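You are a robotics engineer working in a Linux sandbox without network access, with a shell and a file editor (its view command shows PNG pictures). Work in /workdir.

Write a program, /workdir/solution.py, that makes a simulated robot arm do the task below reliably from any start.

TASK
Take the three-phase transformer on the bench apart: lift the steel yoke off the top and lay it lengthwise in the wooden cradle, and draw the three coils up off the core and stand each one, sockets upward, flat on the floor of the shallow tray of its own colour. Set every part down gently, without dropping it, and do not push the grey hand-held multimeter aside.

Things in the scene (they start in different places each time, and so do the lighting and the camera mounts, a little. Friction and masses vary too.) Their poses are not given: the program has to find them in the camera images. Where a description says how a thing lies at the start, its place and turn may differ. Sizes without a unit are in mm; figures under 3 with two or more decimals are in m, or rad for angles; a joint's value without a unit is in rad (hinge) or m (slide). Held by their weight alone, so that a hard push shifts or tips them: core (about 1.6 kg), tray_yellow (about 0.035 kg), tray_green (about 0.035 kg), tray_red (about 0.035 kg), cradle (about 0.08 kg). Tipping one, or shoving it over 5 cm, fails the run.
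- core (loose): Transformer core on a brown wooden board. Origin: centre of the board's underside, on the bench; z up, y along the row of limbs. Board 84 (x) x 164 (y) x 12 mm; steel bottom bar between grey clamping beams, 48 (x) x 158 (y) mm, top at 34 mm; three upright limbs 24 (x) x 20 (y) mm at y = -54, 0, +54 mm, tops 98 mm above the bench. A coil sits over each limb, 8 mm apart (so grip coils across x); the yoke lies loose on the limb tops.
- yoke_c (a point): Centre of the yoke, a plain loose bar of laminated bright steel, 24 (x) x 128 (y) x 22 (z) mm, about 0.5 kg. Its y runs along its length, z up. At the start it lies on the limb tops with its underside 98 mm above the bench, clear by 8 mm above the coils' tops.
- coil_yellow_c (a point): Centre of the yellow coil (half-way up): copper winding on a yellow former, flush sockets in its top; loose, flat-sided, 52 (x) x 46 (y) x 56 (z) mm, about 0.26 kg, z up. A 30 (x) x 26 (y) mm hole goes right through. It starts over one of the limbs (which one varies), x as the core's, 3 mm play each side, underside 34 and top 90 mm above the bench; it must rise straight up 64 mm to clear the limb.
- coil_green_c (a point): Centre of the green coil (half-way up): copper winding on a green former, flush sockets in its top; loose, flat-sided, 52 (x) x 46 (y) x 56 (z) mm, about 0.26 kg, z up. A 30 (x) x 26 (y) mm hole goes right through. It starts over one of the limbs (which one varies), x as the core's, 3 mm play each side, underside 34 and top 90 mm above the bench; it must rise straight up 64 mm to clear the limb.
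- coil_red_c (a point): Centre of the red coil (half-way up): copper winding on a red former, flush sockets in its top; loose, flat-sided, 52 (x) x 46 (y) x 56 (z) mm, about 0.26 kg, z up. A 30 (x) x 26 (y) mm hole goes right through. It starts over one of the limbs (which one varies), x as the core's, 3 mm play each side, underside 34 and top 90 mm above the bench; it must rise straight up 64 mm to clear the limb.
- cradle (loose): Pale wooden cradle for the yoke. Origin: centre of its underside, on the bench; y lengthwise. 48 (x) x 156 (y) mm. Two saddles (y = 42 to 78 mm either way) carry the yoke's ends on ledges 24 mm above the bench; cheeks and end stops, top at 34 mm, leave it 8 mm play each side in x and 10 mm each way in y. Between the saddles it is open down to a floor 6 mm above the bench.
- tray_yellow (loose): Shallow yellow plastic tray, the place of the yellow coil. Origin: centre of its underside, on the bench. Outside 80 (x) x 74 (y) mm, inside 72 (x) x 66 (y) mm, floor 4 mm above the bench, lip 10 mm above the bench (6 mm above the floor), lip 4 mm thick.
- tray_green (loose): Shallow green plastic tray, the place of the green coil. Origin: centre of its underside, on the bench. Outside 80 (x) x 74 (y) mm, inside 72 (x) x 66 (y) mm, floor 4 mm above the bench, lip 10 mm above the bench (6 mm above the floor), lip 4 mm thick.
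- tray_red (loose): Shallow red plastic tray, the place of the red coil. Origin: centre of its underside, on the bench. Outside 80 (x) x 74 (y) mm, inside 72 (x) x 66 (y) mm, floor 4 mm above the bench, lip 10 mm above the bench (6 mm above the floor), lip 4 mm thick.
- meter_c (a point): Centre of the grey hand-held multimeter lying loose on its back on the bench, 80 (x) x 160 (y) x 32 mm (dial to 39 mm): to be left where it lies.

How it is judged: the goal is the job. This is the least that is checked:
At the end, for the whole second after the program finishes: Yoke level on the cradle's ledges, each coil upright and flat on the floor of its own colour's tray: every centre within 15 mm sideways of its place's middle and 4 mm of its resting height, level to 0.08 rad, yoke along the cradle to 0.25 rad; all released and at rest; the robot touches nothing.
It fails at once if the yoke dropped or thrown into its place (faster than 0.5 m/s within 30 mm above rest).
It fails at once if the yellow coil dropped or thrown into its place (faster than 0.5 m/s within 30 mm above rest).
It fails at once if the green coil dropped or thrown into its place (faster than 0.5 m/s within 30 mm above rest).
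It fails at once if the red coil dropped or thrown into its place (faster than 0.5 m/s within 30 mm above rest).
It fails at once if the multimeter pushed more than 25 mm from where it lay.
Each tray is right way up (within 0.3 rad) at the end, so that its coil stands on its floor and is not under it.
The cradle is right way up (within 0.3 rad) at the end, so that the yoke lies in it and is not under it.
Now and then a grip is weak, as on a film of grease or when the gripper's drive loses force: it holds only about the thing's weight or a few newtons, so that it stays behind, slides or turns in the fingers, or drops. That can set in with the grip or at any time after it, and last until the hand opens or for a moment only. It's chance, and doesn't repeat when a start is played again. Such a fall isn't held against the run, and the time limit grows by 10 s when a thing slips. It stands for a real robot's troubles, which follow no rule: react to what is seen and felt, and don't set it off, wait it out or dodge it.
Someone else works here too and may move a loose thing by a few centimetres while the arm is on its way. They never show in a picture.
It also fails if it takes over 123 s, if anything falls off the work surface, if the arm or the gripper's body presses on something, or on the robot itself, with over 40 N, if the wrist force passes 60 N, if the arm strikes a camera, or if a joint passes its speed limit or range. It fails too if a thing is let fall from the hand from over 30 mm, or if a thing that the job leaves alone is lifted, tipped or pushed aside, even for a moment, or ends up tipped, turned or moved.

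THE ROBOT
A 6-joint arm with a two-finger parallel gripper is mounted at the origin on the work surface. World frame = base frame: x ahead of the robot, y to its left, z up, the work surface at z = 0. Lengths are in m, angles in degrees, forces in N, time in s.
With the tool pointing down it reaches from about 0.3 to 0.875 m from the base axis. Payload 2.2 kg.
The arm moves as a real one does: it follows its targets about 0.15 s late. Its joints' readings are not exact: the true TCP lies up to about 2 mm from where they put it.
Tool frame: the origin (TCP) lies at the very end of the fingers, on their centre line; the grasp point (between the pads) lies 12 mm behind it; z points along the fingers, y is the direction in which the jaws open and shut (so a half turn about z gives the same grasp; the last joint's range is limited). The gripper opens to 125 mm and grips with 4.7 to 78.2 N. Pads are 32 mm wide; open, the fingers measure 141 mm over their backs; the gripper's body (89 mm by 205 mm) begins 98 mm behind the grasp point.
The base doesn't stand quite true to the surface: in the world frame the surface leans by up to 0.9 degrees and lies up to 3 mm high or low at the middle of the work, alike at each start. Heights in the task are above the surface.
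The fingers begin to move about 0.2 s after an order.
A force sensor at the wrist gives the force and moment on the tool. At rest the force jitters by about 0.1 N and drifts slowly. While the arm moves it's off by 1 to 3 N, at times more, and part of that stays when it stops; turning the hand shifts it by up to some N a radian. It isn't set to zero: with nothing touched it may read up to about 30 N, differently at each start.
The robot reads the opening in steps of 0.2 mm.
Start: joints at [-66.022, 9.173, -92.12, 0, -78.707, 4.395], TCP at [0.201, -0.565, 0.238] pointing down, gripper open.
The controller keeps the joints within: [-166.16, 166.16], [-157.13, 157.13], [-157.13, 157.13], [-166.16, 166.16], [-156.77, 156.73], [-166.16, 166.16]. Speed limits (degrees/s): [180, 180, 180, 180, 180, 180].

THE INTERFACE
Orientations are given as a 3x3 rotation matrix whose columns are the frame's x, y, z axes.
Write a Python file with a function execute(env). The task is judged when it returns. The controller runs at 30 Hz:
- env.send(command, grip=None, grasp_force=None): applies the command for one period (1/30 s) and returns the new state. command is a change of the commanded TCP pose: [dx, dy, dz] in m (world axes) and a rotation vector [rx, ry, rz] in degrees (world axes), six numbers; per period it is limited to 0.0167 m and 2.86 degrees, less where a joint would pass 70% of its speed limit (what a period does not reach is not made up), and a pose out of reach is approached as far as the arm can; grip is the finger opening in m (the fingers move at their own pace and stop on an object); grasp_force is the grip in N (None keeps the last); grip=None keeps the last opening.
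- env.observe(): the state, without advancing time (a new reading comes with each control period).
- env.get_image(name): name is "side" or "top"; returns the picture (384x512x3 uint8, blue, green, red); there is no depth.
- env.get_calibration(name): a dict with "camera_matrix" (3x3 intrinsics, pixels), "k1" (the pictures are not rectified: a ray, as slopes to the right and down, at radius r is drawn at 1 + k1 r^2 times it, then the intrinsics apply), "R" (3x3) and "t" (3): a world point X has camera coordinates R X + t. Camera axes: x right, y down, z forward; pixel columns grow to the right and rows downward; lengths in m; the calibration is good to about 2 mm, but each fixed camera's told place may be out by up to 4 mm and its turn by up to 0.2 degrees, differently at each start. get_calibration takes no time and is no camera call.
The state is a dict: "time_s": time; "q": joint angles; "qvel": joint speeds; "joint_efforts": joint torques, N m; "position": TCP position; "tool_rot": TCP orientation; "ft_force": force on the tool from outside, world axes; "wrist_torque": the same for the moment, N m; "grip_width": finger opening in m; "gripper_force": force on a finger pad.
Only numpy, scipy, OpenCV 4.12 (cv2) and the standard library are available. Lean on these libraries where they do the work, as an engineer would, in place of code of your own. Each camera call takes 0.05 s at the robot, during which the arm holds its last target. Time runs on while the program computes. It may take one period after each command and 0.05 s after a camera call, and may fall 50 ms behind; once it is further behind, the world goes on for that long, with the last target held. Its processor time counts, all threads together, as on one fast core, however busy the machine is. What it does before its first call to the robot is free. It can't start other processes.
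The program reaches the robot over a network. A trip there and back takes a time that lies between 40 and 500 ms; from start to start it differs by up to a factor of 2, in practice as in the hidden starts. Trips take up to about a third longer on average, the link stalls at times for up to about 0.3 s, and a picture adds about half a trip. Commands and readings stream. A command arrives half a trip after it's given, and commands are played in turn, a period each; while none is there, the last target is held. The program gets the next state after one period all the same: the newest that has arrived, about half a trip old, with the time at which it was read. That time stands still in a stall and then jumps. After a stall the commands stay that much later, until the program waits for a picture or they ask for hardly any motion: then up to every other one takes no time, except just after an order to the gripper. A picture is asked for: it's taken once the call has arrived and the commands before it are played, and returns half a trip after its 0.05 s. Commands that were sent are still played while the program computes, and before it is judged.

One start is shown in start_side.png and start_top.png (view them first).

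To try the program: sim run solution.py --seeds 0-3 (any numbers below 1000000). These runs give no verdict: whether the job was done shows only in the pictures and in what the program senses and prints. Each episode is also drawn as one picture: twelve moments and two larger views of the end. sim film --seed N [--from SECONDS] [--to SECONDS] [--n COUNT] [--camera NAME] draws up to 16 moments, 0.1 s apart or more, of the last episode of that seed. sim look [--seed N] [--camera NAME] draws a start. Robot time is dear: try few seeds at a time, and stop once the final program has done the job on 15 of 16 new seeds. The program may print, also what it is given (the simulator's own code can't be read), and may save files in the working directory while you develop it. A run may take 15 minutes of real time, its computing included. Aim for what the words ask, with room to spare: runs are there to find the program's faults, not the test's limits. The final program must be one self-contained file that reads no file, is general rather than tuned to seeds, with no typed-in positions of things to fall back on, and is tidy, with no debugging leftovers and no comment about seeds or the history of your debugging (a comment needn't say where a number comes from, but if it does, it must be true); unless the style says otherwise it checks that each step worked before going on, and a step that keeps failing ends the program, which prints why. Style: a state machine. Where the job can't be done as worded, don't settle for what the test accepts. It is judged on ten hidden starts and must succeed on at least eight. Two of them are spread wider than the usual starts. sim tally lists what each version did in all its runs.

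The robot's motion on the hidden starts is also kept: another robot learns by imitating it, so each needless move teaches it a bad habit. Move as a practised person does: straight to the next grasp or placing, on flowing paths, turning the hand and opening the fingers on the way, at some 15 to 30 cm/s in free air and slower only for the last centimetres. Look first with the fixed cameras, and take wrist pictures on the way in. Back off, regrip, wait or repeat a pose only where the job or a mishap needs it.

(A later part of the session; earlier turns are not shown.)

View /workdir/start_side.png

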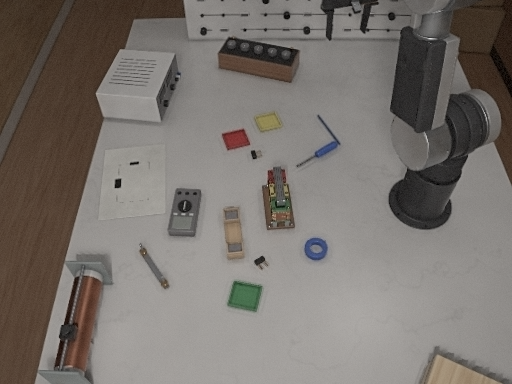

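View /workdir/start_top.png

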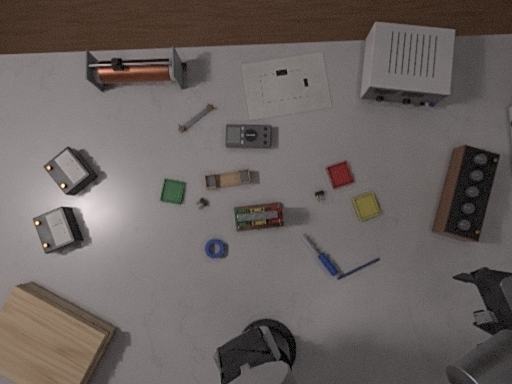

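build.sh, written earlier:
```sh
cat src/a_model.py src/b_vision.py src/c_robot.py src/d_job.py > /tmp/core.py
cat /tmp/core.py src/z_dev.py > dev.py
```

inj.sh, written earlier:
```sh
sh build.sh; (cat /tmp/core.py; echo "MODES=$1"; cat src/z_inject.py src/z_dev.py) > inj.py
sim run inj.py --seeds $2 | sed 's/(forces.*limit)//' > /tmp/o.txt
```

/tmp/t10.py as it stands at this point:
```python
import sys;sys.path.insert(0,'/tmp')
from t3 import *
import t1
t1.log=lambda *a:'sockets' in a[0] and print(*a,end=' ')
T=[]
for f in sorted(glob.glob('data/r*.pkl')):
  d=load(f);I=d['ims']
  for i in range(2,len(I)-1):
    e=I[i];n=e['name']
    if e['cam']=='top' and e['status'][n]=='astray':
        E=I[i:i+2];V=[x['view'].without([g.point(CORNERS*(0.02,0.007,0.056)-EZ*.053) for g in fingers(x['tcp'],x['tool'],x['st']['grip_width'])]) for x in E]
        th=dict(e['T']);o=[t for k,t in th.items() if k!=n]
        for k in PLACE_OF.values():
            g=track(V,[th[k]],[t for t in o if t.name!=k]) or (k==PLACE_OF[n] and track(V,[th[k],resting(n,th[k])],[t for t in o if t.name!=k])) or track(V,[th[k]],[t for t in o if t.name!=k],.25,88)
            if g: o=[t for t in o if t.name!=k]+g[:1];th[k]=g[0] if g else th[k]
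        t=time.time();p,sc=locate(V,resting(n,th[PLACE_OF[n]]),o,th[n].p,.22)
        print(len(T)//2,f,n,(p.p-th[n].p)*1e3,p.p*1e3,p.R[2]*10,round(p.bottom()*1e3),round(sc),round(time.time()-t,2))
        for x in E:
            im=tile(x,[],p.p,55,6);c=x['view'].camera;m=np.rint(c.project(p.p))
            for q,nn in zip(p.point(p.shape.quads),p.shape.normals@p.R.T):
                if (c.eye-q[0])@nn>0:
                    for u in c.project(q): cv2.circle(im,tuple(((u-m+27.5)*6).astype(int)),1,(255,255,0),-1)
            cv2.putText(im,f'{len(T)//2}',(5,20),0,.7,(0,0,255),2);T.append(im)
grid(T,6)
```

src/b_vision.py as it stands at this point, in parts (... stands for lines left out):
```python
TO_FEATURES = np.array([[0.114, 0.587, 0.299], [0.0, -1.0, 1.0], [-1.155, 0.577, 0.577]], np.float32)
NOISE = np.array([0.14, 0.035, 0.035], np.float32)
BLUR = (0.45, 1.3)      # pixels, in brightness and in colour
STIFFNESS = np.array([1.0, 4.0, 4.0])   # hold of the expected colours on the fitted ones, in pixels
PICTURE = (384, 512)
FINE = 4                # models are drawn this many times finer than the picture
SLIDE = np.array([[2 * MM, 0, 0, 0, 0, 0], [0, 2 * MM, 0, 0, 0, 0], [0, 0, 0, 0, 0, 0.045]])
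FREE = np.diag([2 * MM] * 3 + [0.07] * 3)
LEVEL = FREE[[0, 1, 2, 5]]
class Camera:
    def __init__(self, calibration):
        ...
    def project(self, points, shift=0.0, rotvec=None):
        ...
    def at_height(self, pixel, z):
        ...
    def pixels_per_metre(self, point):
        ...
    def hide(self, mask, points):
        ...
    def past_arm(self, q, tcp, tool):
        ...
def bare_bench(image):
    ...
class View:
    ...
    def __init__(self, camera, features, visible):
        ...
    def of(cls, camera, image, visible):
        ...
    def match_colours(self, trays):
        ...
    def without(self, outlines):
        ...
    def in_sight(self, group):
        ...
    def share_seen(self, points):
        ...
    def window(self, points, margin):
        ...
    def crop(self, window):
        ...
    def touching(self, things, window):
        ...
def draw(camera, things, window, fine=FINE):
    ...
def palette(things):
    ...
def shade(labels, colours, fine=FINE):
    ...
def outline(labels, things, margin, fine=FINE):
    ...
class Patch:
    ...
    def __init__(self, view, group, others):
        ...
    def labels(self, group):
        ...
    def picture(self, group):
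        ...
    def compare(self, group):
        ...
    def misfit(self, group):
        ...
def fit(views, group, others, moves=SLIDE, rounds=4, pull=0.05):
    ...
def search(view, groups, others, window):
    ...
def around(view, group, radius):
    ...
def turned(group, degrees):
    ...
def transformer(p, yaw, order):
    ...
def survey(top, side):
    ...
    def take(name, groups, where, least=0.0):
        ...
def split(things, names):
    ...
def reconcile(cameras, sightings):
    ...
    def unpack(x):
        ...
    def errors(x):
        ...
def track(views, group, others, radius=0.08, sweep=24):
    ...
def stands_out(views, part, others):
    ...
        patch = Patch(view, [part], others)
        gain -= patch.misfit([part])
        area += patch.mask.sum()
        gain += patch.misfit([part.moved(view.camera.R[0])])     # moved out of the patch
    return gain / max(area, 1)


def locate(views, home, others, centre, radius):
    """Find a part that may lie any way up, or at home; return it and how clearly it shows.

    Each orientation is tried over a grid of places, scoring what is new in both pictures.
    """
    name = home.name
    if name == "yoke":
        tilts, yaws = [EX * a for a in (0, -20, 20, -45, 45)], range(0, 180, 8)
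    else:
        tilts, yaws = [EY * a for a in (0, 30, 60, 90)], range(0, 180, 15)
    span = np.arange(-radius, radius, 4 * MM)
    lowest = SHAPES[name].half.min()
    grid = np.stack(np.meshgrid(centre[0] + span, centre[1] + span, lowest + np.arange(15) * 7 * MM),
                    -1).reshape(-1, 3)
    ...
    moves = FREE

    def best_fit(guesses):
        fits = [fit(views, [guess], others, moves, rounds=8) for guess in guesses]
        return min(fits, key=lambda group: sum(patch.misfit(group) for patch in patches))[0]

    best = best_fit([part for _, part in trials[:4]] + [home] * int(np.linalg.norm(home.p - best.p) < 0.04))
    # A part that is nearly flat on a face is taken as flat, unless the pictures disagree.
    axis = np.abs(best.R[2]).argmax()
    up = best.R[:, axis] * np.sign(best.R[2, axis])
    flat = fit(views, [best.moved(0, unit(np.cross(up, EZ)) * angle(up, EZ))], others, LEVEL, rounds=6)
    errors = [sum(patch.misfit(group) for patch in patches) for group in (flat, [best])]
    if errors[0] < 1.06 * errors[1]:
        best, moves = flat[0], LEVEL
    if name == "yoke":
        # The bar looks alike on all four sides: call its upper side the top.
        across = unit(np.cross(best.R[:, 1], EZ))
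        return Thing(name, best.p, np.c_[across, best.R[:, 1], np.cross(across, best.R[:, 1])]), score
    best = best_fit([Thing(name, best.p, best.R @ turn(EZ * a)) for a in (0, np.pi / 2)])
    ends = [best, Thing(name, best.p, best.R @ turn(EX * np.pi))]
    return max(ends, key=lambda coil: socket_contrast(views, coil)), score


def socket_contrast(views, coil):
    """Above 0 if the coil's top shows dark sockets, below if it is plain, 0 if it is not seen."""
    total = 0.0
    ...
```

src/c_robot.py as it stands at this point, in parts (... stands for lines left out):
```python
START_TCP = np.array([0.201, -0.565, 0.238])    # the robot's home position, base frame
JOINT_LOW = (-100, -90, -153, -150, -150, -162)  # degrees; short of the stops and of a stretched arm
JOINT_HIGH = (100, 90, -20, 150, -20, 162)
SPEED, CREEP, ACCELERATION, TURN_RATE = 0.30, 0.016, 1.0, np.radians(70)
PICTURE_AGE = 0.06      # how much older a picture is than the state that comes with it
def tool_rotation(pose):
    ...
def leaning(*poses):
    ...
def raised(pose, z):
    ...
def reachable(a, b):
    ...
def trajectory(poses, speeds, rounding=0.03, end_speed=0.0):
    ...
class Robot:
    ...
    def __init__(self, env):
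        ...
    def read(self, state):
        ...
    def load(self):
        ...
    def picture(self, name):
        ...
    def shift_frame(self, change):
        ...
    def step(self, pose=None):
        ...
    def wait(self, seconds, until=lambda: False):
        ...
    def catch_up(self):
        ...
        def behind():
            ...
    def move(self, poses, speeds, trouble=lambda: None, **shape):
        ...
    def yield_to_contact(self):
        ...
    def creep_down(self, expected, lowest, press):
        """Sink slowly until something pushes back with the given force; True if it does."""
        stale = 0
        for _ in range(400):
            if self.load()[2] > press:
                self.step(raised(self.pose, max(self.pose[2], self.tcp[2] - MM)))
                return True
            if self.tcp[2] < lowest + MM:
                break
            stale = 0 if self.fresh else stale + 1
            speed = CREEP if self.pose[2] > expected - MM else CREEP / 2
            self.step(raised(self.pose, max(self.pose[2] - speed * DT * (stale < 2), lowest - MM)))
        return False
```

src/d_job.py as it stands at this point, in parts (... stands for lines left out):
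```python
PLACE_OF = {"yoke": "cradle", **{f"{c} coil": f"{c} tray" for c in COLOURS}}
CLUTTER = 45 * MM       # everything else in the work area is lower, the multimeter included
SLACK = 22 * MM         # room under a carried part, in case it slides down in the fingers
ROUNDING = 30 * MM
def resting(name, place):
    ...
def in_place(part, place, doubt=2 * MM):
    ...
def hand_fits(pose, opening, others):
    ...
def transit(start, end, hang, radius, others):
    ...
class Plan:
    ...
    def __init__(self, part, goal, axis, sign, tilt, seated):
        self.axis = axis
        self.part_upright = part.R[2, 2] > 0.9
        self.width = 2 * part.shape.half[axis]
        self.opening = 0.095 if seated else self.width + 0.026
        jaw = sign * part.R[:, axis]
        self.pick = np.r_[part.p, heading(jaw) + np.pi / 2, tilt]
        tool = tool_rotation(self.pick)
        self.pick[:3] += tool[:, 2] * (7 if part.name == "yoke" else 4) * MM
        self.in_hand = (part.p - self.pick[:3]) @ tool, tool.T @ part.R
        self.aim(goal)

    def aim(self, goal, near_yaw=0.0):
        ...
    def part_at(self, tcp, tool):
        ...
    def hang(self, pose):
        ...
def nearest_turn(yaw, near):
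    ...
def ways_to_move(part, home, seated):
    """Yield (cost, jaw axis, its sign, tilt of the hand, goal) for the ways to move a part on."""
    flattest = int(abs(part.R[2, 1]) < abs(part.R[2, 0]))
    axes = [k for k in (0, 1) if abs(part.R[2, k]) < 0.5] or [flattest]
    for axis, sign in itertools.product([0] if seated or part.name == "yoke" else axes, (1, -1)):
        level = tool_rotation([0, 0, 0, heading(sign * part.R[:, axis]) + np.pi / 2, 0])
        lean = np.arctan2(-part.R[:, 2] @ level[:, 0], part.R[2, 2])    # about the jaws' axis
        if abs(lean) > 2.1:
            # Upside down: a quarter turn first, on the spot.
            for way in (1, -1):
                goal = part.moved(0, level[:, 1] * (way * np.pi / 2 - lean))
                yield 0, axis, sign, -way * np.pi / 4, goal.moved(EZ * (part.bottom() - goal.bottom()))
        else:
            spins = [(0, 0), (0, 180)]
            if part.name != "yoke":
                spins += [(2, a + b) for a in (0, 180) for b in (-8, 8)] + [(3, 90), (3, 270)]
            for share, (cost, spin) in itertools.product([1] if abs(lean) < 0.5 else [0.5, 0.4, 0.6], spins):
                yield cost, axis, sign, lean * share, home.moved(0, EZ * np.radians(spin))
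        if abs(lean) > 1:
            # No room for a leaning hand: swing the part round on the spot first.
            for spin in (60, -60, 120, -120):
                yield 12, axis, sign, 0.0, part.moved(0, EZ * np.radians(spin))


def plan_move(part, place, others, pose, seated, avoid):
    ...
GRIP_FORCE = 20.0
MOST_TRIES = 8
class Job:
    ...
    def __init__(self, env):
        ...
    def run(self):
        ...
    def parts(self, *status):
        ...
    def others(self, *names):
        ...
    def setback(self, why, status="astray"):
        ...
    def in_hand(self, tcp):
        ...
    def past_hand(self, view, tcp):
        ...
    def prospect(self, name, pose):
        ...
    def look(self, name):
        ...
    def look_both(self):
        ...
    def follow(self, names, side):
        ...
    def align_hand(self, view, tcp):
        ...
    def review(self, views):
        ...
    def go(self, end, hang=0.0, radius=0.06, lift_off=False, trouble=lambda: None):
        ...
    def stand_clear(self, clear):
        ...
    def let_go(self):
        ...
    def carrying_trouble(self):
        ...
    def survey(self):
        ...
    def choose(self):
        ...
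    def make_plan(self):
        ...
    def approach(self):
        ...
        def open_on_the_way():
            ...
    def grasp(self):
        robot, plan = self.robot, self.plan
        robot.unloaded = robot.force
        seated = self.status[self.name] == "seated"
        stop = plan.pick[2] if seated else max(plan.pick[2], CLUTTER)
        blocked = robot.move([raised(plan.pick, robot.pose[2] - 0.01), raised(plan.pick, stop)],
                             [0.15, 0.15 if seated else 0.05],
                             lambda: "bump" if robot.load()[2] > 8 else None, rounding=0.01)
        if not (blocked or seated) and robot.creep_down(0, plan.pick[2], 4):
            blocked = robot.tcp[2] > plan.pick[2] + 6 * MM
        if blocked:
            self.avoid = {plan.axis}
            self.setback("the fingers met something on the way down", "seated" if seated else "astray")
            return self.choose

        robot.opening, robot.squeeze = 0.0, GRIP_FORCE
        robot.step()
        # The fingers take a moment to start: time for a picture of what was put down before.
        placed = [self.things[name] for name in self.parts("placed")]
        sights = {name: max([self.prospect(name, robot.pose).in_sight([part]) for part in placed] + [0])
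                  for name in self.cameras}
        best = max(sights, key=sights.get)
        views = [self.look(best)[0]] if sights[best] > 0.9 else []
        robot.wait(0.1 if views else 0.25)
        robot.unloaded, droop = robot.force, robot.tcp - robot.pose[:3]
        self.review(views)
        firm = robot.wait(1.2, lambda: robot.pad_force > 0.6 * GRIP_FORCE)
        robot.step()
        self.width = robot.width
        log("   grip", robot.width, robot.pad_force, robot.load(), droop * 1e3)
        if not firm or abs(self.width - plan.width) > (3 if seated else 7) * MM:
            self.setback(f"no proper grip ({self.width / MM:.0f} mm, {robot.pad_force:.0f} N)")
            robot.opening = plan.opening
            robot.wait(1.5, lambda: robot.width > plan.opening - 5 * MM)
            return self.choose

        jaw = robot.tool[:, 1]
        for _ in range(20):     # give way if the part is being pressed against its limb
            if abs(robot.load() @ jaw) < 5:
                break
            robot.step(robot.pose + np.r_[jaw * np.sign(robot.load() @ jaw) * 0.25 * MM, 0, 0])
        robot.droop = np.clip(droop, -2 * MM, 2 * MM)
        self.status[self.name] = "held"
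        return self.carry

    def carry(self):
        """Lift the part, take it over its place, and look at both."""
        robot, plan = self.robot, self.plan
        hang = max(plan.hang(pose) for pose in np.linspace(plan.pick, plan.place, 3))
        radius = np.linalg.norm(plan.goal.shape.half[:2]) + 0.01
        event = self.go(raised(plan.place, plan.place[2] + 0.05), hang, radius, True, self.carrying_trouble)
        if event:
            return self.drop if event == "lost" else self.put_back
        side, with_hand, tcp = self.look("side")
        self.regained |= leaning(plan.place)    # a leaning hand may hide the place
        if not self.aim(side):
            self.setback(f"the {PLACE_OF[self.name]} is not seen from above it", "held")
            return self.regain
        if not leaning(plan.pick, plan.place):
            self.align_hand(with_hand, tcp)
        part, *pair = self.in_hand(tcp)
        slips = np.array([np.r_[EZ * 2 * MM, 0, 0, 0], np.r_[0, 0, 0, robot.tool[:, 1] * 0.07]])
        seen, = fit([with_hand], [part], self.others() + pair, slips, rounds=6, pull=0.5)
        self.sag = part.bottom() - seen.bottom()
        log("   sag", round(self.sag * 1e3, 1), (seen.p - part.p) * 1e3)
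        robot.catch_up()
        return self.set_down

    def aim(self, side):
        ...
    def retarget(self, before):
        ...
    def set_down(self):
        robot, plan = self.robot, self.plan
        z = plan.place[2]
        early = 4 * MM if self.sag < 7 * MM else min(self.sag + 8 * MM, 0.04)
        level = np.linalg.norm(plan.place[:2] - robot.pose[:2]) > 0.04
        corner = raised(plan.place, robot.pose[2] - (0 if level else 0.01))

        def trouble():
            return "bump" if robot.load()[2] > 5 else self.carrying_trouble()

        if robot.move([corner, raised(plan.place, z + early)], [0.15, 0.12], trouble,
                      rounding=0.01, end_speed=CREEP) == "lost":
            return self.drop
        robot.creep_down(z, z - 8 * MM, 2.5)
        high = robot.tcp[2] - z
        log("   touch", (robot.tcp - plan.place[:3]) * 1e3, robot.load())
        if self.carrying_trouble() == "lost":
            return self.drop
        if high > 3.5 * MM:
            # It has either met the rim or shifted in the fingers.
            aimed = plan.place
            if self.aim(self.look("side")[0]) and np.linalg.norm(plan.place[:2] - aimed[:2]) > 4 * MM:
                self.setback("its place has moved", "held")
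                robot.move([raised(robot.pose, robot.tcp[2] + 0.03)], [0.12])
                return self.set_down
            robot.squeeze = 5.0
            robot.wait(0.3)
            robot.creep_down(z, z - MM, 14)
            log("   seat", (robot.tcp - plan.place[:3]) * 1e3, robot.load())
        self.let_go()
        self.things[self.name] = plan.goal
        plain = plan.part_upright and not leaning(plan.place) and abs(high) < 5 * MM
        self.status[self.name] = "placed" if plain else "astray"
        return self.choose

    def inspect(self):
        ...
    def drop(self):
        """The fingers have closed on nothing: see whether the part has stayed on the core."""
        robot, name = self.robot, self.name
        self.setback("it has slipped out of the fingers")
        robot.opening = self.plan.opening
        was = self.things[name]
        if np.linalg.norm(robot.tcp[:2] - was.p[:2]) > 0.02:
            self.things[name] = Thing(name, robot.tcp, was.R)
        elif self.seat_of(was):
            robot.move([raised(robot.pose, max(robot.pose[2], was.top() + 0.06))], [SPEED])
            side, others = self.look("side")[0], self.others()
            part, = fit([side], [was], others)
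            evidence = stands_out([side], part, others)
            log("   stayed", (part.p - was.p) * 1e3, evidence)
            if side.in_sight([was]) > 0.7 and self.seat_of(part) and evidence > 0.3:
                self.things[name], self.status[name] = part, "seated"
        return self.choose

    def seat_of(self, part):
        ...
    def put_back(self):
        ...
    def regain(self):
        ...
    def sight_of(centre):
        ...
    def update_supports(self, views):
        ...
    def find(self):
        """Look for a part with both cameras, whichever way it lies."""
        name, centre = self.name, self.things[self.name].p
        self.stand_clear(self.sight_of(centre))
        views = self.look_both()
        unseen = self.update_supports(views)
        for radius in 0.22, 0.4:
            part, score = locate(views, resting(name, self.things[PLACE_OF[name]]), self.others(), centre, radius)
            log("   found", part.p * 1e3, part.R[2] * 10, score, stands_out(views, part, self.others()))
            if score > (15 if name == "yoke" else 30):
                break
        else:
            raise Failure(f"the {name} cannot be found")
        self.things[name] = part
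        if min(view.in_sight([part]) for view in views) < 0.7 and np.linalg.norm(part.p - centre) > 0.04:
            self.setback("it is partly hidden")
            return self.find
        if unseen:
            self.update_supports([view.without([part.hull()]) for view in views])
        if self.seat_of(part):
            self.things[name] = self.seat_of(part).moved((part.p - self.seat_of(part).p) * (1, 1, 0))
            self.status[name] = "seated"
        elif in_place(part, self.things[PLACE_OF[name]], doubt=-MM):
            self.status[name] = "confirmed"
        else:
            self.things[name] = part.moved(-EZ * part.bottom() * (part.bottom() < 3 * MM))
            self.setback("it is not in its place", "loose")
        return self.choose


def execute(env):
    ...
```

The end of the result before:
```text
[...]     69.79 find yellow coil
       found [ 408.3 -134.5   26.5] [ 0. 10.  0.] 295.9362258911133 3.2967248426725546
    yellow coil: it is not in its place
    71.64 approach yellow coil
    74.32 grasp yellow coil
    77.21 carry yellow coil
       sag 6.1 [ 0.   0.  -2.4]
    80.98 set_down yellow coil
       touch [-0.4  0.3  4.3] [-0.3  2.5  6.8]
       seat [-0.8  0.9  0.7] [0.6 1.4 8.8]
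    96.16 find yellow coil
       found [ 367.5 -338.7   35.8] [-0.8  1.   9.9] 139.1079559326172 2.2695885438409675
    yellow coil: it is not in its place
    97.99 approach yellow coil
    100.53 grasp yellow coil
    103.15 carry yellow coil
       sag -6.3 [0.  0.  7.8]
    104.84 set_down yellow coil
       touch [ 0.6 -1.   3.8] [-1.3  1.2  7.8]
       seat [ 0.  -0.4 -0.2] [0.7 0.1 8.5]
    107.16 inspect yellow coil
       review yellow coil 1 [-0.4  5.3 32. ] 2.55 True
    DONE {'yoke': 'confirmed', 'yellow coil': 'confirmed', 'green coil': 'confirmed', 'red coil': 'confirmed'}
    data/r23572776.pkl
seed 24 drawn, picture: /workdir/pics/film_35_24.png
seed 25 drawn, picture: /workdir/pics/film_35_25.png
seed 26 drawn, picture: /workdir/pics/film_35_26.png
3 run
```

```bash
cd /workdir; sed -i "s#glob.glob('data/r\*.pkl')#sys.argv[1:]#" /tmp/t10.py; OMP_NUM_THREADS=1 python3 /tmp/t10.py data/r23511603.pkl data/r23617859.pkl data/r23572776.pkl; python3 - <<'E'
import pickle,numpy as np
np.set_printoptions(precision=1,suppress=True)
L=pickle.load(open('/workdir/data/r23511603.pkl','rb'))['log']
for c,g,f,s in L:
    if 3.8<s['time_s']<5.1: print(round(s['time_s'],2),s['position'][2].round(4),s['ft_force'],round(s['grip_width']*1e3,1),round(s['gripper_force'],1))
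E
```

View /tmp/p.png

```text
0 data/r23511603.pkl yellow coil [  3.    5.7 -33.8] [ 385.8 -261.5   36.6] [-10.  -0.   0.] 11 169 1.19
1 data/r23511603.pkl yellow coil [-0.1 -0.1 -1.3] [ 385.6 -261.8   35. ] [-10.   0.   0.] 9 170 1.24
2 data/r23511603.pkl yellow coil [3.5 1.7 3.4] [ 389.1 -260.2   38.1] [-10.  -0.  -0.] 12 187 1.19
3 data/r23511603.pkl yellow coil [ 2.5 -0.2 -1.5] [ 391.7 -260.7   35.6] [  0. -10.  -0.] 13 191 1.17
4 data/r23572776.pkl yoke [  0.2 -17.3 -48.4] [431.2 339.5  43.6] [-0.  -2.1  9.8] 19 229 2.78
5 data/r23572776.pkl yoke [1.1 3.3 2.2] [430.  364.6  37.2] [-0.  0. 10.] 26 219 2.84
6 data/r23572776.pkl yellow coil [-15.4  33.  -45.4] [ 408.3 -134.7   26.1] [ 0. 10.  0.] 3 296 1.03
7 data/r23572776.pkl yellow coil [-0.7 10.5  4.6] [ 369.5 -339.2   36.6] [ 0.  0. 10.] 9 138 1.15
3.81 0.1036 [ 0.  -5.5  0. ] 67.4 0.0
3.84 0.1036 [ 0.1 -5.5  0. ] 58.3 0.0
3.88 0.1036 [ 0.1 -5.6  0.2] 49.4 0.0
3.92 0.1034 [ 0.1 -5.6 -0.1] 38.0 0.0
3.95 0.1034 [-0.1 -5.5 -0. ] 28.8 0.0
3.98 0.1034 [-0.8 -5.   0.2] 23.8 20.2
4.01 0.1034 [ 0.  -5.5  0.2] 23.8 20.0
4.04 0.1033 [-0.1 -5.2  0.6] 23.8 20.0
4.08 0.1034 [-0.2 -5.2  0.8] 23.8 20.0
4.12 0.1034 [-0.  -5.3  1.1] 23.8 20.0
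4.15 0.1033 [-0.2 -5.3  1.2] 23.8 20.0
4.17 0.1034 [-0.3 -5.4  1.2] 23.8 20.0
4.22 0.1033 [ 0.2 -5.3  0.4] 23.8 20.0
4.25 0.1034 [ 1.6 -5.9 -2.1] 23.8 20.0
4.28 0.1035 [ 1.2 -5.5 -2. ] 23.8 20.0
4.32 0.1041 [-0.1 -5.5 -1.4] 23.8 20.0
4.34 0.1047 [-0.6 -5.5 -1.7] 23.8 20.0
4.38 0.106 [ 0.  -5.7 -1.7] 23.8 20.0
4.41 0.1071 [-0.2 -5.3 -1.9] 23.8 20.0
4.45 0.1088 [-0.4 -4.6 -1.3] 23.8 20.0
4.48 0.1102 [ 0.1 -5.  -1.8] 23.8 20.0
4.51 0.1113 [ 0.2 -5.3 -1.8] 23.8 20.0
4.54 0.1126 [ 0.3 -4.6 -1.5] 23.8 20.0
4.58 0.1143 [ 0.2 -5.2 -1.5] 23.8 20.0
4.61 0.1152 [-0.2 -5.7 -1.6] 23.6 20.0
4.65 0.1168 [-0.3 -5.1 -1.9] 23.6 20.0
4.68 0.1182 [ 0.1 -5.2 -1.9] 23.0 20.0
4.71 0.1198 [-1.9 -6.1  4.8] 16.5 2.3
4.74 0.1226 [ 2.1 -5.5  0.1] 8.3 0.0
4.78 0.1252 [ 1.  -5.2 -1. ] 4.1 0.0
4.81 0.1282 [-0.3 -6.6 -1.8] 2.0 0.0
4.84 0.1321 [-0.9 -6.3 -0.8] 1.0 0.0
4.88 0.1366 [-0.7 -7.2  0.1] 0.6 0.0
4.92 0.1421 [ 0.6 -6.4  0.9] 0.4 0.0
4.94 0.145 [ 0.1 -6.3  1.6] 0.4 0.0
4.97 0.148 [-0.1 -5.1  2.5] 0.4 0.0
5.01 0.1499 [ 0.7 -5.4  1. ] 0.4 0.0
5.04 0.1509 [ 0.4 -5.1  1.4] 0.4 0.0
5.08 0.1515 [ 0.3 -5.4  0. ] 0.4 0.0
Traceback (most recent call last):
  File "/tmp/t10.py", line 7, in <module>
    d=load(f);I=d['ims']
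  File "/tmp/t3.py", line 4, in load
    d=pickle.load(open(f,'rb'));C={n:Camera(d['cal'][n]) for n in d['cal']}
                  ~~~~^^^^^^^^
FileNotFoundError: [Errno 2] No such file or directory: 'data/r23617859.pkl'
```

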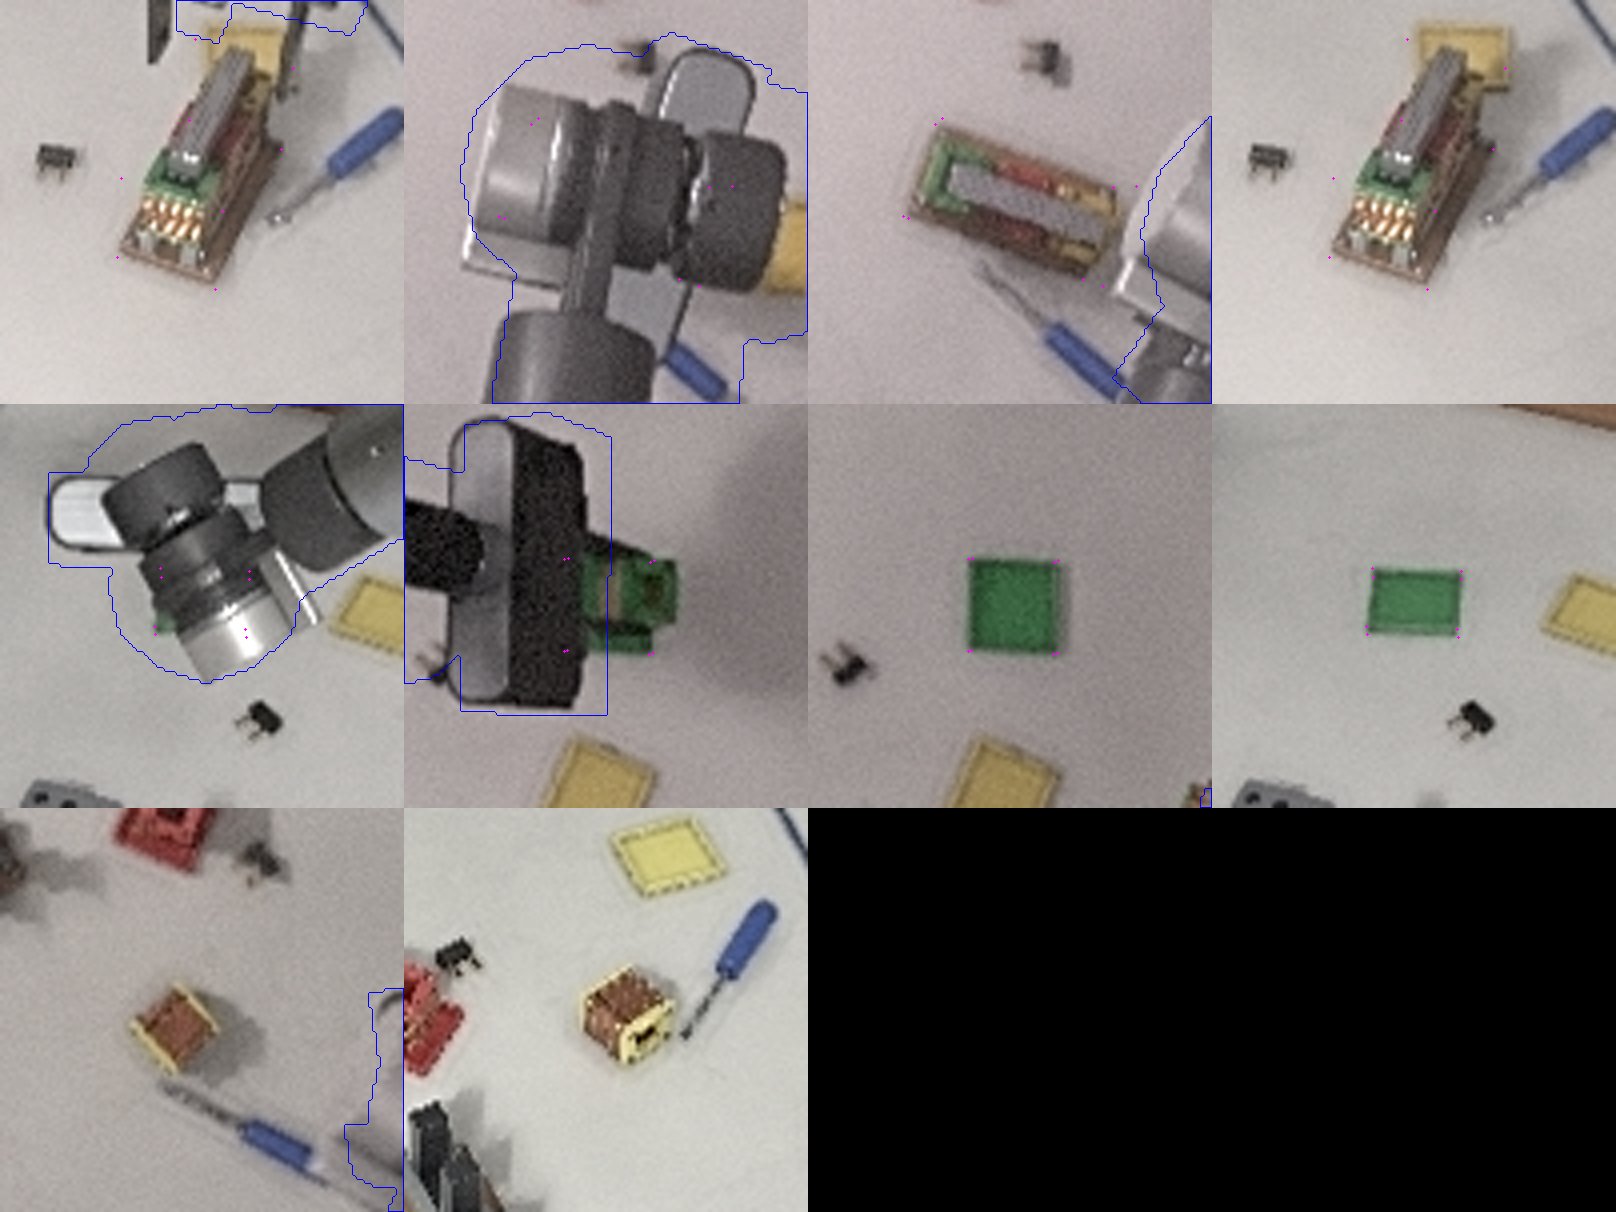

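```bash
cd /workdir; OMP_NUM_THREADS=1 python3 /tmp/t10.py data/r23511603.pkl data/r23572776.pkl >/dev/null; sim film --seed 24 --from 64 --to 80 --n 12
```

View /tmp/p.png

```text
picture: /workdir/pics/part_0_24.png
```

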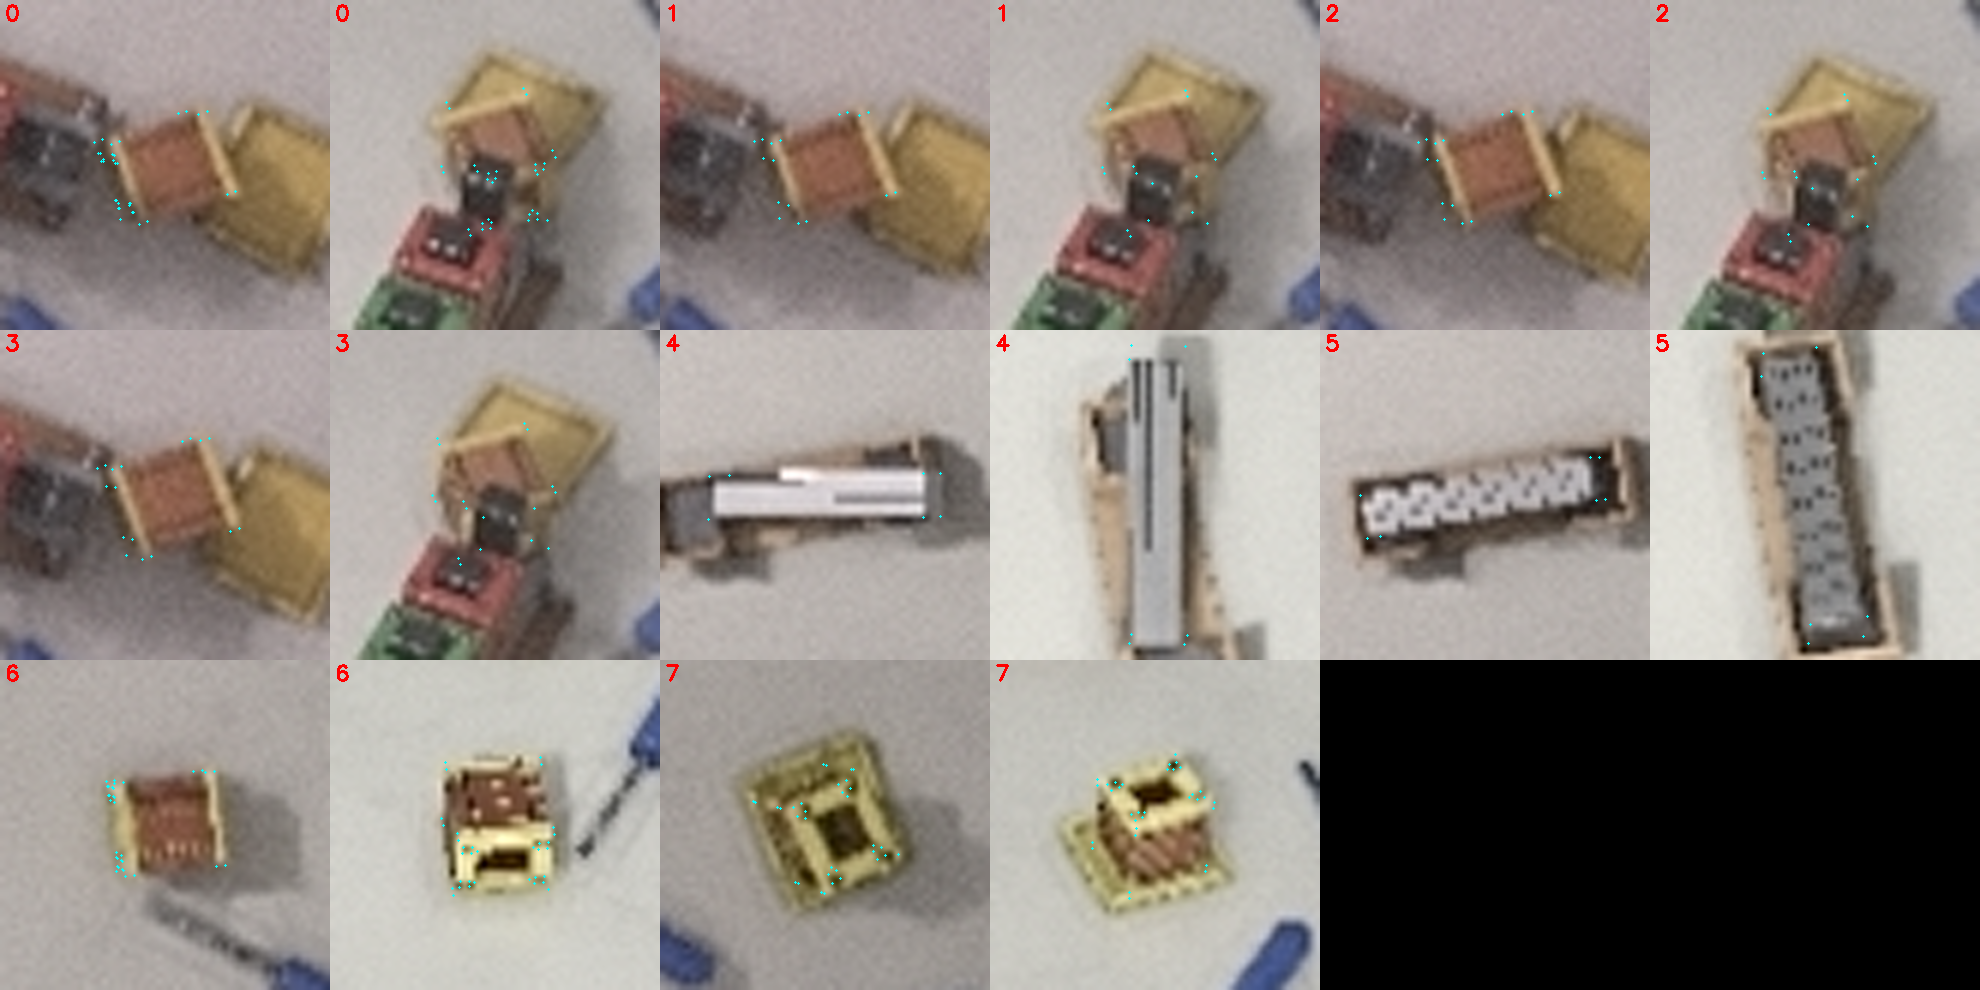

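```bash
cd /workdir; python3 - <<'E'
s=open('src/b_vision.py').read()
a=s.index("    # A part that is nearly flat");b=s.index("    if name == \"yoke\":\n        # The bar")
s=s[:a]+'''    # A part that is nearly flat on a face is taken as flat, unless the pictures disagree.
    axis = np.abs(best.R[2]).argmax()
    up = best.R[:, axis] * np.sign(best.R[2, axis])
    flat, = fit(views, [best.moved(0, unit(np.cross(up, EZ)) * angle(up, EZ))], others, LEVEL, rounds=6)
    errors = [sum(patch.misfit([part]) for patch in patches) for part in (flat, best)]
    if errors[0] < 1.06 * errors[1] or angle(up, EZ) < 0.1:
        best, moves = flat, LEVEL
        gap = flat.bottom() - floor_under(flat, others)
        if gap < 14 * MM:
            moves = SLIDE
            best = best_fit([flat.moved(-EZ * gap)])
'''+s[b:]
s=s.replace('''    best = best_fit([Thing(name, best.p, best.R @ turn(EZ * a)) for a in (0, np.pi / 2)])
''','''    quarter = Thing(name, best.p, best.R @ turn(EZ * np.pi / 2))
    best = best_fit([best, quarter.moved(EZ * (best.bottom() - quarter.bottom()))])
''')
s=s.replace('''def locate(''','''def floor_under(part, others):
    """Height of the highest known surface that could be carrying the middle of a flat part."""
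    points = part.point(part.shape.lattice * 0.8)
    floor = 0.0
    for thing in others:
        shape = thing.shape
        over = (np.abs(thing.local(points)[:, None] - shape.centres) < shape.halves)[..., :2].all(-1)
        tops = thing.point(shape.centres + shape.halves * EZ)[:, 2]
        for height in tops[tops < part.bottom() + 6 * MM]:
            carried = points[over[:, np.isclose(tops, height)].any(1)]
            if len(carried) and np.linalg.norm((carried.mean(0) - part.p)[:2]) < 0.3 * part.shape.half.max():
                floor = max(floor, height)
    return floor


def locate(''')
open('src/b_vision.py','w').write(s)
s=open('src/c_robot.py').read()
s=s.replace('''        stale = 0
        for _ in range(400):
''','''        stale = at_end = 0
        while at_end < 10 and stale < 60:
''').replace('''            stale = 0 if self.fresh else stale + 1
''','''            stale = 0 if self.fresh else stale + 1
            at_end += self.fresh and self.pose[2] < lowest
''')
open('src/c_robot.py','w').write(s)
s=open('src/d_job.py').read()
s=s.replace("sign, -way * np.pi / 4","sign, way * np.pi / 4").replace("(3 if seated else 7) * MM","(3 if seated else 11) * MM")
s=s.replace('''        self.regained |= leaning(plan.place)    # a leaning hand may hide the place
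        if not self.aim(side):''','''        if not self.aim(side) and not leaning(plan.place):      # a leaning hand may hide the place''')
s=s.replace("self.things[name], self.status[name] = part, \"seated\"","self.status[name] = \"seated\"")
s=s.replace("plain = plan.part_upright and not leaning(plan.place) and abs(high) < 5 * MM","plain = plan.part_upright and abs(high) < 5 * MM")
s=s.replace("part.R[2, 2] > 0.9","part.R[2, 2] > 0.95")
open('src/d_job.py','w').write(s)
E
sh build.sh; OMP_NUM_THREADS=1 python3 /tmp/t10.py data/r23511603.pkl data/r23572776.pkl drops/r230*.pkl | cut -d' ' -f1,3- | sed 's/\[[^]]*\]//'; mv data/r*.pkl drops/;  sh inj.sh "['drop','flip','tumble','none'];COLLECT=0" 24,27,28; grep -vE "choose|follow|  hand |  track|  grip|grasp|set_down" /tmp/o.txt
```

```text
0 yellow coil  [ 385.4 -264.1   26. ] [-10.  -0.   0.] 0 169 1.22
1 yellow coil  [ 385.2 -263.9   26. ] [-10.  -0.  -0.] 0 170 1.19
2 yellow coil  [ 388.7 -263.3   26. ] [-10.   0.   0.] 0 187 1.15
3 yellow coil  [ 392.2 -262.3   26. ] [-10.   0.   0.] 0 191 1.17
4 yoke  [431.2 339.5  43.6] [-0.  -2.1  9.8] 19 229 2.74
5 yoke  [429.9 365.1  35. ] [-0.  0. 10.] 24 219 2.71
6 yellow coil  [ 408.2 -136.1   23. ] [ 0. 10.  0.] 0 296 1.0
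7 yellow coil  [ 369.1 -342.2   32. ] [ 0.  0. 10.] 4 138 1.05
8 yoke  [ 324.5 -119.4   11. ] [-0.  0. 10.] 0 43 2.31
9 green coil  [568.9  52.   28. ] [  0.   0. -10.] 0 250 1.09
10 red coil  [422.1 189.2  26. ] [-10.  -0.  -0.] 0 607 1.18
11 yellow coil  [708.7 207.7  26. ] [-10.   0.   0.] 0 406 1.06
12 yoke  [549.3 238.    7.6] [0.  1.1 9.9] -11 74 2.88
13 red coil  [539.7 -88.2  62. ] [ 0. -0. 10.] 34 291 1.22
14 green coil  [512.1  25.5  28. ] [  0.  -0. -10.] 0 228 1.26
15 yellow coil  [ 607.3 -232.7   23. ] [  0. -10.   0.] 0 397 1.11
16 yoke  [ 542.7 -292.3   49.8] [ 0. -0. 10.] 39 131 2.45
17 yellow coil  [575.6 156.6  23. ] [ 0. 10.  0.] 0 395 1.2
18 green coil  [ 608.6 -120.2   62. ] [ 0.  0. 10.] 34 66 1.28
19 red coil  [395.7 -56.7  21.2] [-0.8 10.  -0.1] -4 478 1.12
20 yoke  [376.2 381.2  25.4] [ 0.  -2.4  9.7] -1 302 2.74
21 red coil  [ 613.8 -136.5   40. ] [-1.2 -1.9  9.7] 5 156 1.17
22 green coil  [559.1 263.1  23. ] [ -0. -10.  -0.] 0 365 1.33
23 yellow coil  [601.6 113.9  62. ] [-0.  0. 10.] 34 275 1.08
seed 24: ran (93.99 s, 20.37 s of it while the program computed)
  peaks : {'wrist_N': 40.59, 'joint_speed': 0.4}; upsets: ['cradle was moved 35 mm at 6.2 s']
  printed:
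    0.00 survey None
    0.22 approach yoke
    4.83 carry yoke
    INJECT drop
    7.26 drop yoke
    yoke: it has slipped out of the fingers
    7.26 find yoke
       found [426.  352.5   9. ] [0.  2.3 9.7] 42.636756896972656 0.29551600268813827
    yoke: it is not in its place
    8.99 approach yoke
    16.99 carry yoke
       sag 5.4 [ 0.   0.  -4.1]
       touch [ 1.4  1.6 11.7] [-4.5 -2.8 32.2]
       seat [1.5 2.1 0.3] [-2.8 -0.  10.6]
    21.77 find yoke
       found [339.3 356.5  44. ] [ 0. -0. 10.] 39.073204040527344 2.671370907028938
    yoke: it is not in its place
    23.29 approach yoke
    29.35 carry yoke
       sag 3.8 [ 0.   0.  -1.4]
       touch [0.5 0.  7.7] [-1.3 -2.9  5.8]
       seat [1.5 2.1 0.9] [-3.6 -0.1 10.6]
    33.34 find yoke
       found [337.3 338.7  49.7] [ 0.  0. 10.] 48.605247497558594 2.436750720576757
    yoke: it is not in its place
    35.56 approach yoke
    41.83 carry yoke
       sag 8.9 [ 0.   0.  -6.3]
       touch [ 0.4  0.6 13.7] [-2.4 -1.3  7.2]
       seat [1.2 2.  0.7] [-3.3  0.4 10.1]
    46.48 find yoke
       found [337.4 331.4  26.1] [0.  1.7 9.9] 44.292137145996094 2.063244263339893
    yoke: it is not in its place
    48.69 approach yoke
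    57.02 carry yoke
       sag 0.7 [ 0.   0.  -0.1]
       touch [ 0.9  0.8 -6.5] [-1.3  0.5  6.8]
    60.92 find yoke
       found [338.7 334.7  42.4] [ 0.  0. 10.] 53.43397521972656 2.3340431313317738
    yoke: it is not in its place
    63.17 approach yoke
    69.85 carry yoke
       sag 1.2 [ 0.   0.  -0.8]
       touch [-0.2 -0.1 -6. ] [-0.1 -0.7  4.6]
    73.68 find yoke
       found [336.1 328.9  17. ] [ 0. -0. 10.] 83.17720794677734 2.161574192241254
    yoke: it is not in its place
    75.99 approach yoke
    83.87 carry yoke
       sag 5.3 [ 0.   0.  -2.2]
       touch [-0.   0.  -7.1] [ 0.2 -0.1 -6.3]
    87.63 find yoke
       found [347.4 393.1  41.9] [ 0.  -3.8  9.2] 77.87923431396484 2.6836700965021256
    yoke: it is not in its place
    Stopped: the yoke keeps failing: it is not in its place
    data/r23852358.pkl
seed 27: ran (102.82 s, 12.96 s of it while the program computed)
  peaks : {'wrist_N': 14.92, 'joint_speed': 0.6}; upsets: ['cradle was moved 32 mm at 3.5 s']
  printed:
    0.00 survey None
    0.21 approach yoke
    4.70 carry yoke
    INJECT drop
    6.83 drop yoke
    yoke: it has slipped out of the fingers
    6.83 find yoke
       found [587.8 273.1  12.3] [-0.  -1.2  9.9] 77.05807876586914 0.55520297072096
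    yoke: it is not in its place
    8.87 approach yoke
    17.61 carry yoke
       sag 3.6 [ 0.  0. -3.]
       touch [0.7 0.5 5.8] [-1.5  1.  13.7]
       seat [ 0.4 -0.  -0.2] [ 0.3 -1.3  0.4]
    21.87 find yoke
       found [523.  292.9  35. ] [ 0.  0. 10.] 113.1977767944336 1.9064032527759756
    23.88 approach green coil
    29.02 carry green coil
    INJECT flip
    32.46 drop green coil
    green coil: it has slipped out of the fingers
    32.46 find green coil
       found [ 495.2 -118.3   23. ] [ -0. -10.  -0.] 190.19296264648438 4.011381063450316
    green coil: it is not in its place
    34.08 approach green coil
    40.04 carry green coil
       sag 3.6 [0.  0.  1.5]
       touch [ 0.7 -0.4  0.7] [0.2 0.4 4.4]
    45.31 find green coil
       found [ 518.7 -196.5   32. ] [  0.  -0. -10.] 160.67405319213867 2.586512118426183
    green coil: it is not in its place
    46.98 approach green coil
    52.49 carry green coil
       sag 0.6 [ 0.   0.  -0.4]
       touch [ 0.6 -0.4  0.8] [-0.1 -0.9  4.8]
    57.48 find green coil
       found [ 518.9 -194.9   26. ] [-10.  -0.  -0.] 308.7678985595703 1.8567698218621187
    green coil: it is not in its place
    59.19 approach green coil
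    64.83 carry green coil
       sag -3.4 [0.  0.  4.1]
       touch [ 0.6  0.  -3.5] [-1.9  2.7  3.9]
    71.55 find green coil
       found [ 520.2 -195.2   32. ] [-0.  0. 10.] 159.9605598449707 2.702001934340625
    73.34 approach red coil
    77.53 carry red coil
    INJECT drop
    79.97 drop red coil
    red coil: it has slipped out of the fingers
    79.97 find red coil
       found [410.1 147.8  28. ] [-0.  0. 10.] 620.3147888183594 4.699659071177806
    red coil: it is not in its place
    81.57 approach red coil
    87.47 carry red coil
       sag -11.1 [ 0.   0.  11.1]
       touch [ 0.3  0.6 -1.4] [ 0.3 -2.5  4.8]
    91.89 approach yellow coil
       review red coil 1 [ 1.4 -2.6 32. ] 3.02 True
    95.78 carry yellow coil
       sag -2.6 [0. 0. 3.]
       touch [ 0.6 -0.8  1.1] [ 0.5 -0.7  4. ]
    100.36 inspect yellow coil
       review yellow coil 2 [ 1.4 -1.4 32. ] 1.82 True
    DONE {'yoke': 'confirmed', 'yellow coil': 'confirmed', 'green coil': 'confirmed', 'red coil': 'confirmed'}
    data/r23859455.pkl
seed 28: ran (111.14 s, 11.83 s of it while the program computed)
  peaks : {'wrist_N': 16.84, 'joint_speed': 0.61}
  printed:
    0.00 survey None
    0.21 approach yoke
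    4.91 carry yoke
    INJECT drop
       sag 38.8 [ 0.   0.  -5.4]
    7.38 drop yoke
    yoke: it has slipped out of the fingers
    7.38 find yoke
       found [399.4 412.2  39.2] [-0.  0. 10.] 222.22378540039062 3.4070870038551067
    yoke: it is not in its place
    8.83 approach yoke
    15.01 carry yoke
       sag -0.0 [0.  0.  2.7]
       touch [0.9 1.2 2.6] [-2.5 -1.7 10.2]
    17.96 approach yellow coil
       review yoke 1 [ 1.3  0.7 35. ] 3.2 True
    20.84 carry yellow coil
       sag -3.7 [0.  0.  5.1]
       touch [ 0.8 -0.2  0.7] [-0.4 -0.1 -1.4]
    24.32 approach green coil
       review yellow coil 1 [-0.7  1.2 32. ] 2.6 True
    26.90 carry green coil
    INJECT tumble
    30.59 drop green coil
    green coil: it has slipped out of the fingers
    30.59 find green coil
       found [ 482.9 -115.6   23. ] [ 0. 10.  0.] 218.53616333007812 2.7609490960354335
    green coil: it is not in its place
    32.24 approach green coil
    37.91 carry green coil
       sag 1.9 [0.  0.  0.1]
       touch [-0.4  0.4  2. ] [ 2.3 -4.6  4.2]
    43.00 find green coil
       found [ 512.4 -294.4   43.4] [ 0.9  0.5 -9.9] 119.45289993286133 2.0528339950161882
    green coil: it is not in its place
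    44.66 approach green coil
    49.57 carry green coil
       sag -2.4 [0.  0.  3.5]
       touch [ 0.3 -0.2 -7. ] [-2.2  3.6 -1.6]
    55.20 find green coil
       found [ 513.3 -293.9   29.3] [-9.8 -0.1 -2.1] 229.54937744140625 2.30925170949241
    green coil: it is not in its place
    56.83 approach green coil
    62.48 carry green coil
       sag -5.9 [ 0.   0.  10.9]
       touch [-0.  -0.4 -4.4] [0.2 2.9 4. ]
    69.33 find green coil
       found [ 504.9 -300.1   32. ] [ -0.  -0. -10.] 109.71177673339844 1.6271208348369393
    green coil: it is not in its place
    70.97 approach green coil
    76.21 carry green coil
       sag -6.9 [0.  0.  7.2]
       touch [ 0.9  0.2 -0.8] [-6.2 -1.9  3.4]
    81.58 find green coil
       found [ 507.1 -295.8   32.6] [ 1.1 -9.9 -1.1] 241.1306915283203 2.679051403423221
    green coil: it is not in its place
    83.36 approach green coil
    89.47 carry green coil
       sag -11.2 [ 0.   0.  13.7]
       touch [ 0.7 -0.5 -1.6] [1.1 4.6 4.6]
    95.66 find green coil
       found [ 515.6 -303.4   41.3] [-0.6  1.3 -9.9] 100.5431900024414 2.1553587629766726
    green coil: it is not in its place
    97.26 approach green coil
    102.20 carry green coil
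       sag -0.6 [0.  0.  2.3]
       touch [ 1.7 -1.1  0.5] [-3.3  4.8  5.8]
    107.00 find green coil
       found [ 514.4 -297.    32.8] [-9.8 -0.3 -1.9] 259.0246047973633 1.4377132197319604
    green coil: it is not in its place
    Stopped: the green coil keeps failing: it is not in its place
    data/r23860811.pkl
seed 24 drawn, picture: /workdir/pics/film_38_24.png
seed 27 drawn, picture: /workdir/pics/film_38_27.png
seed 28 drawn, picture: /workdir/pics/film_38_28.png
3 run
```

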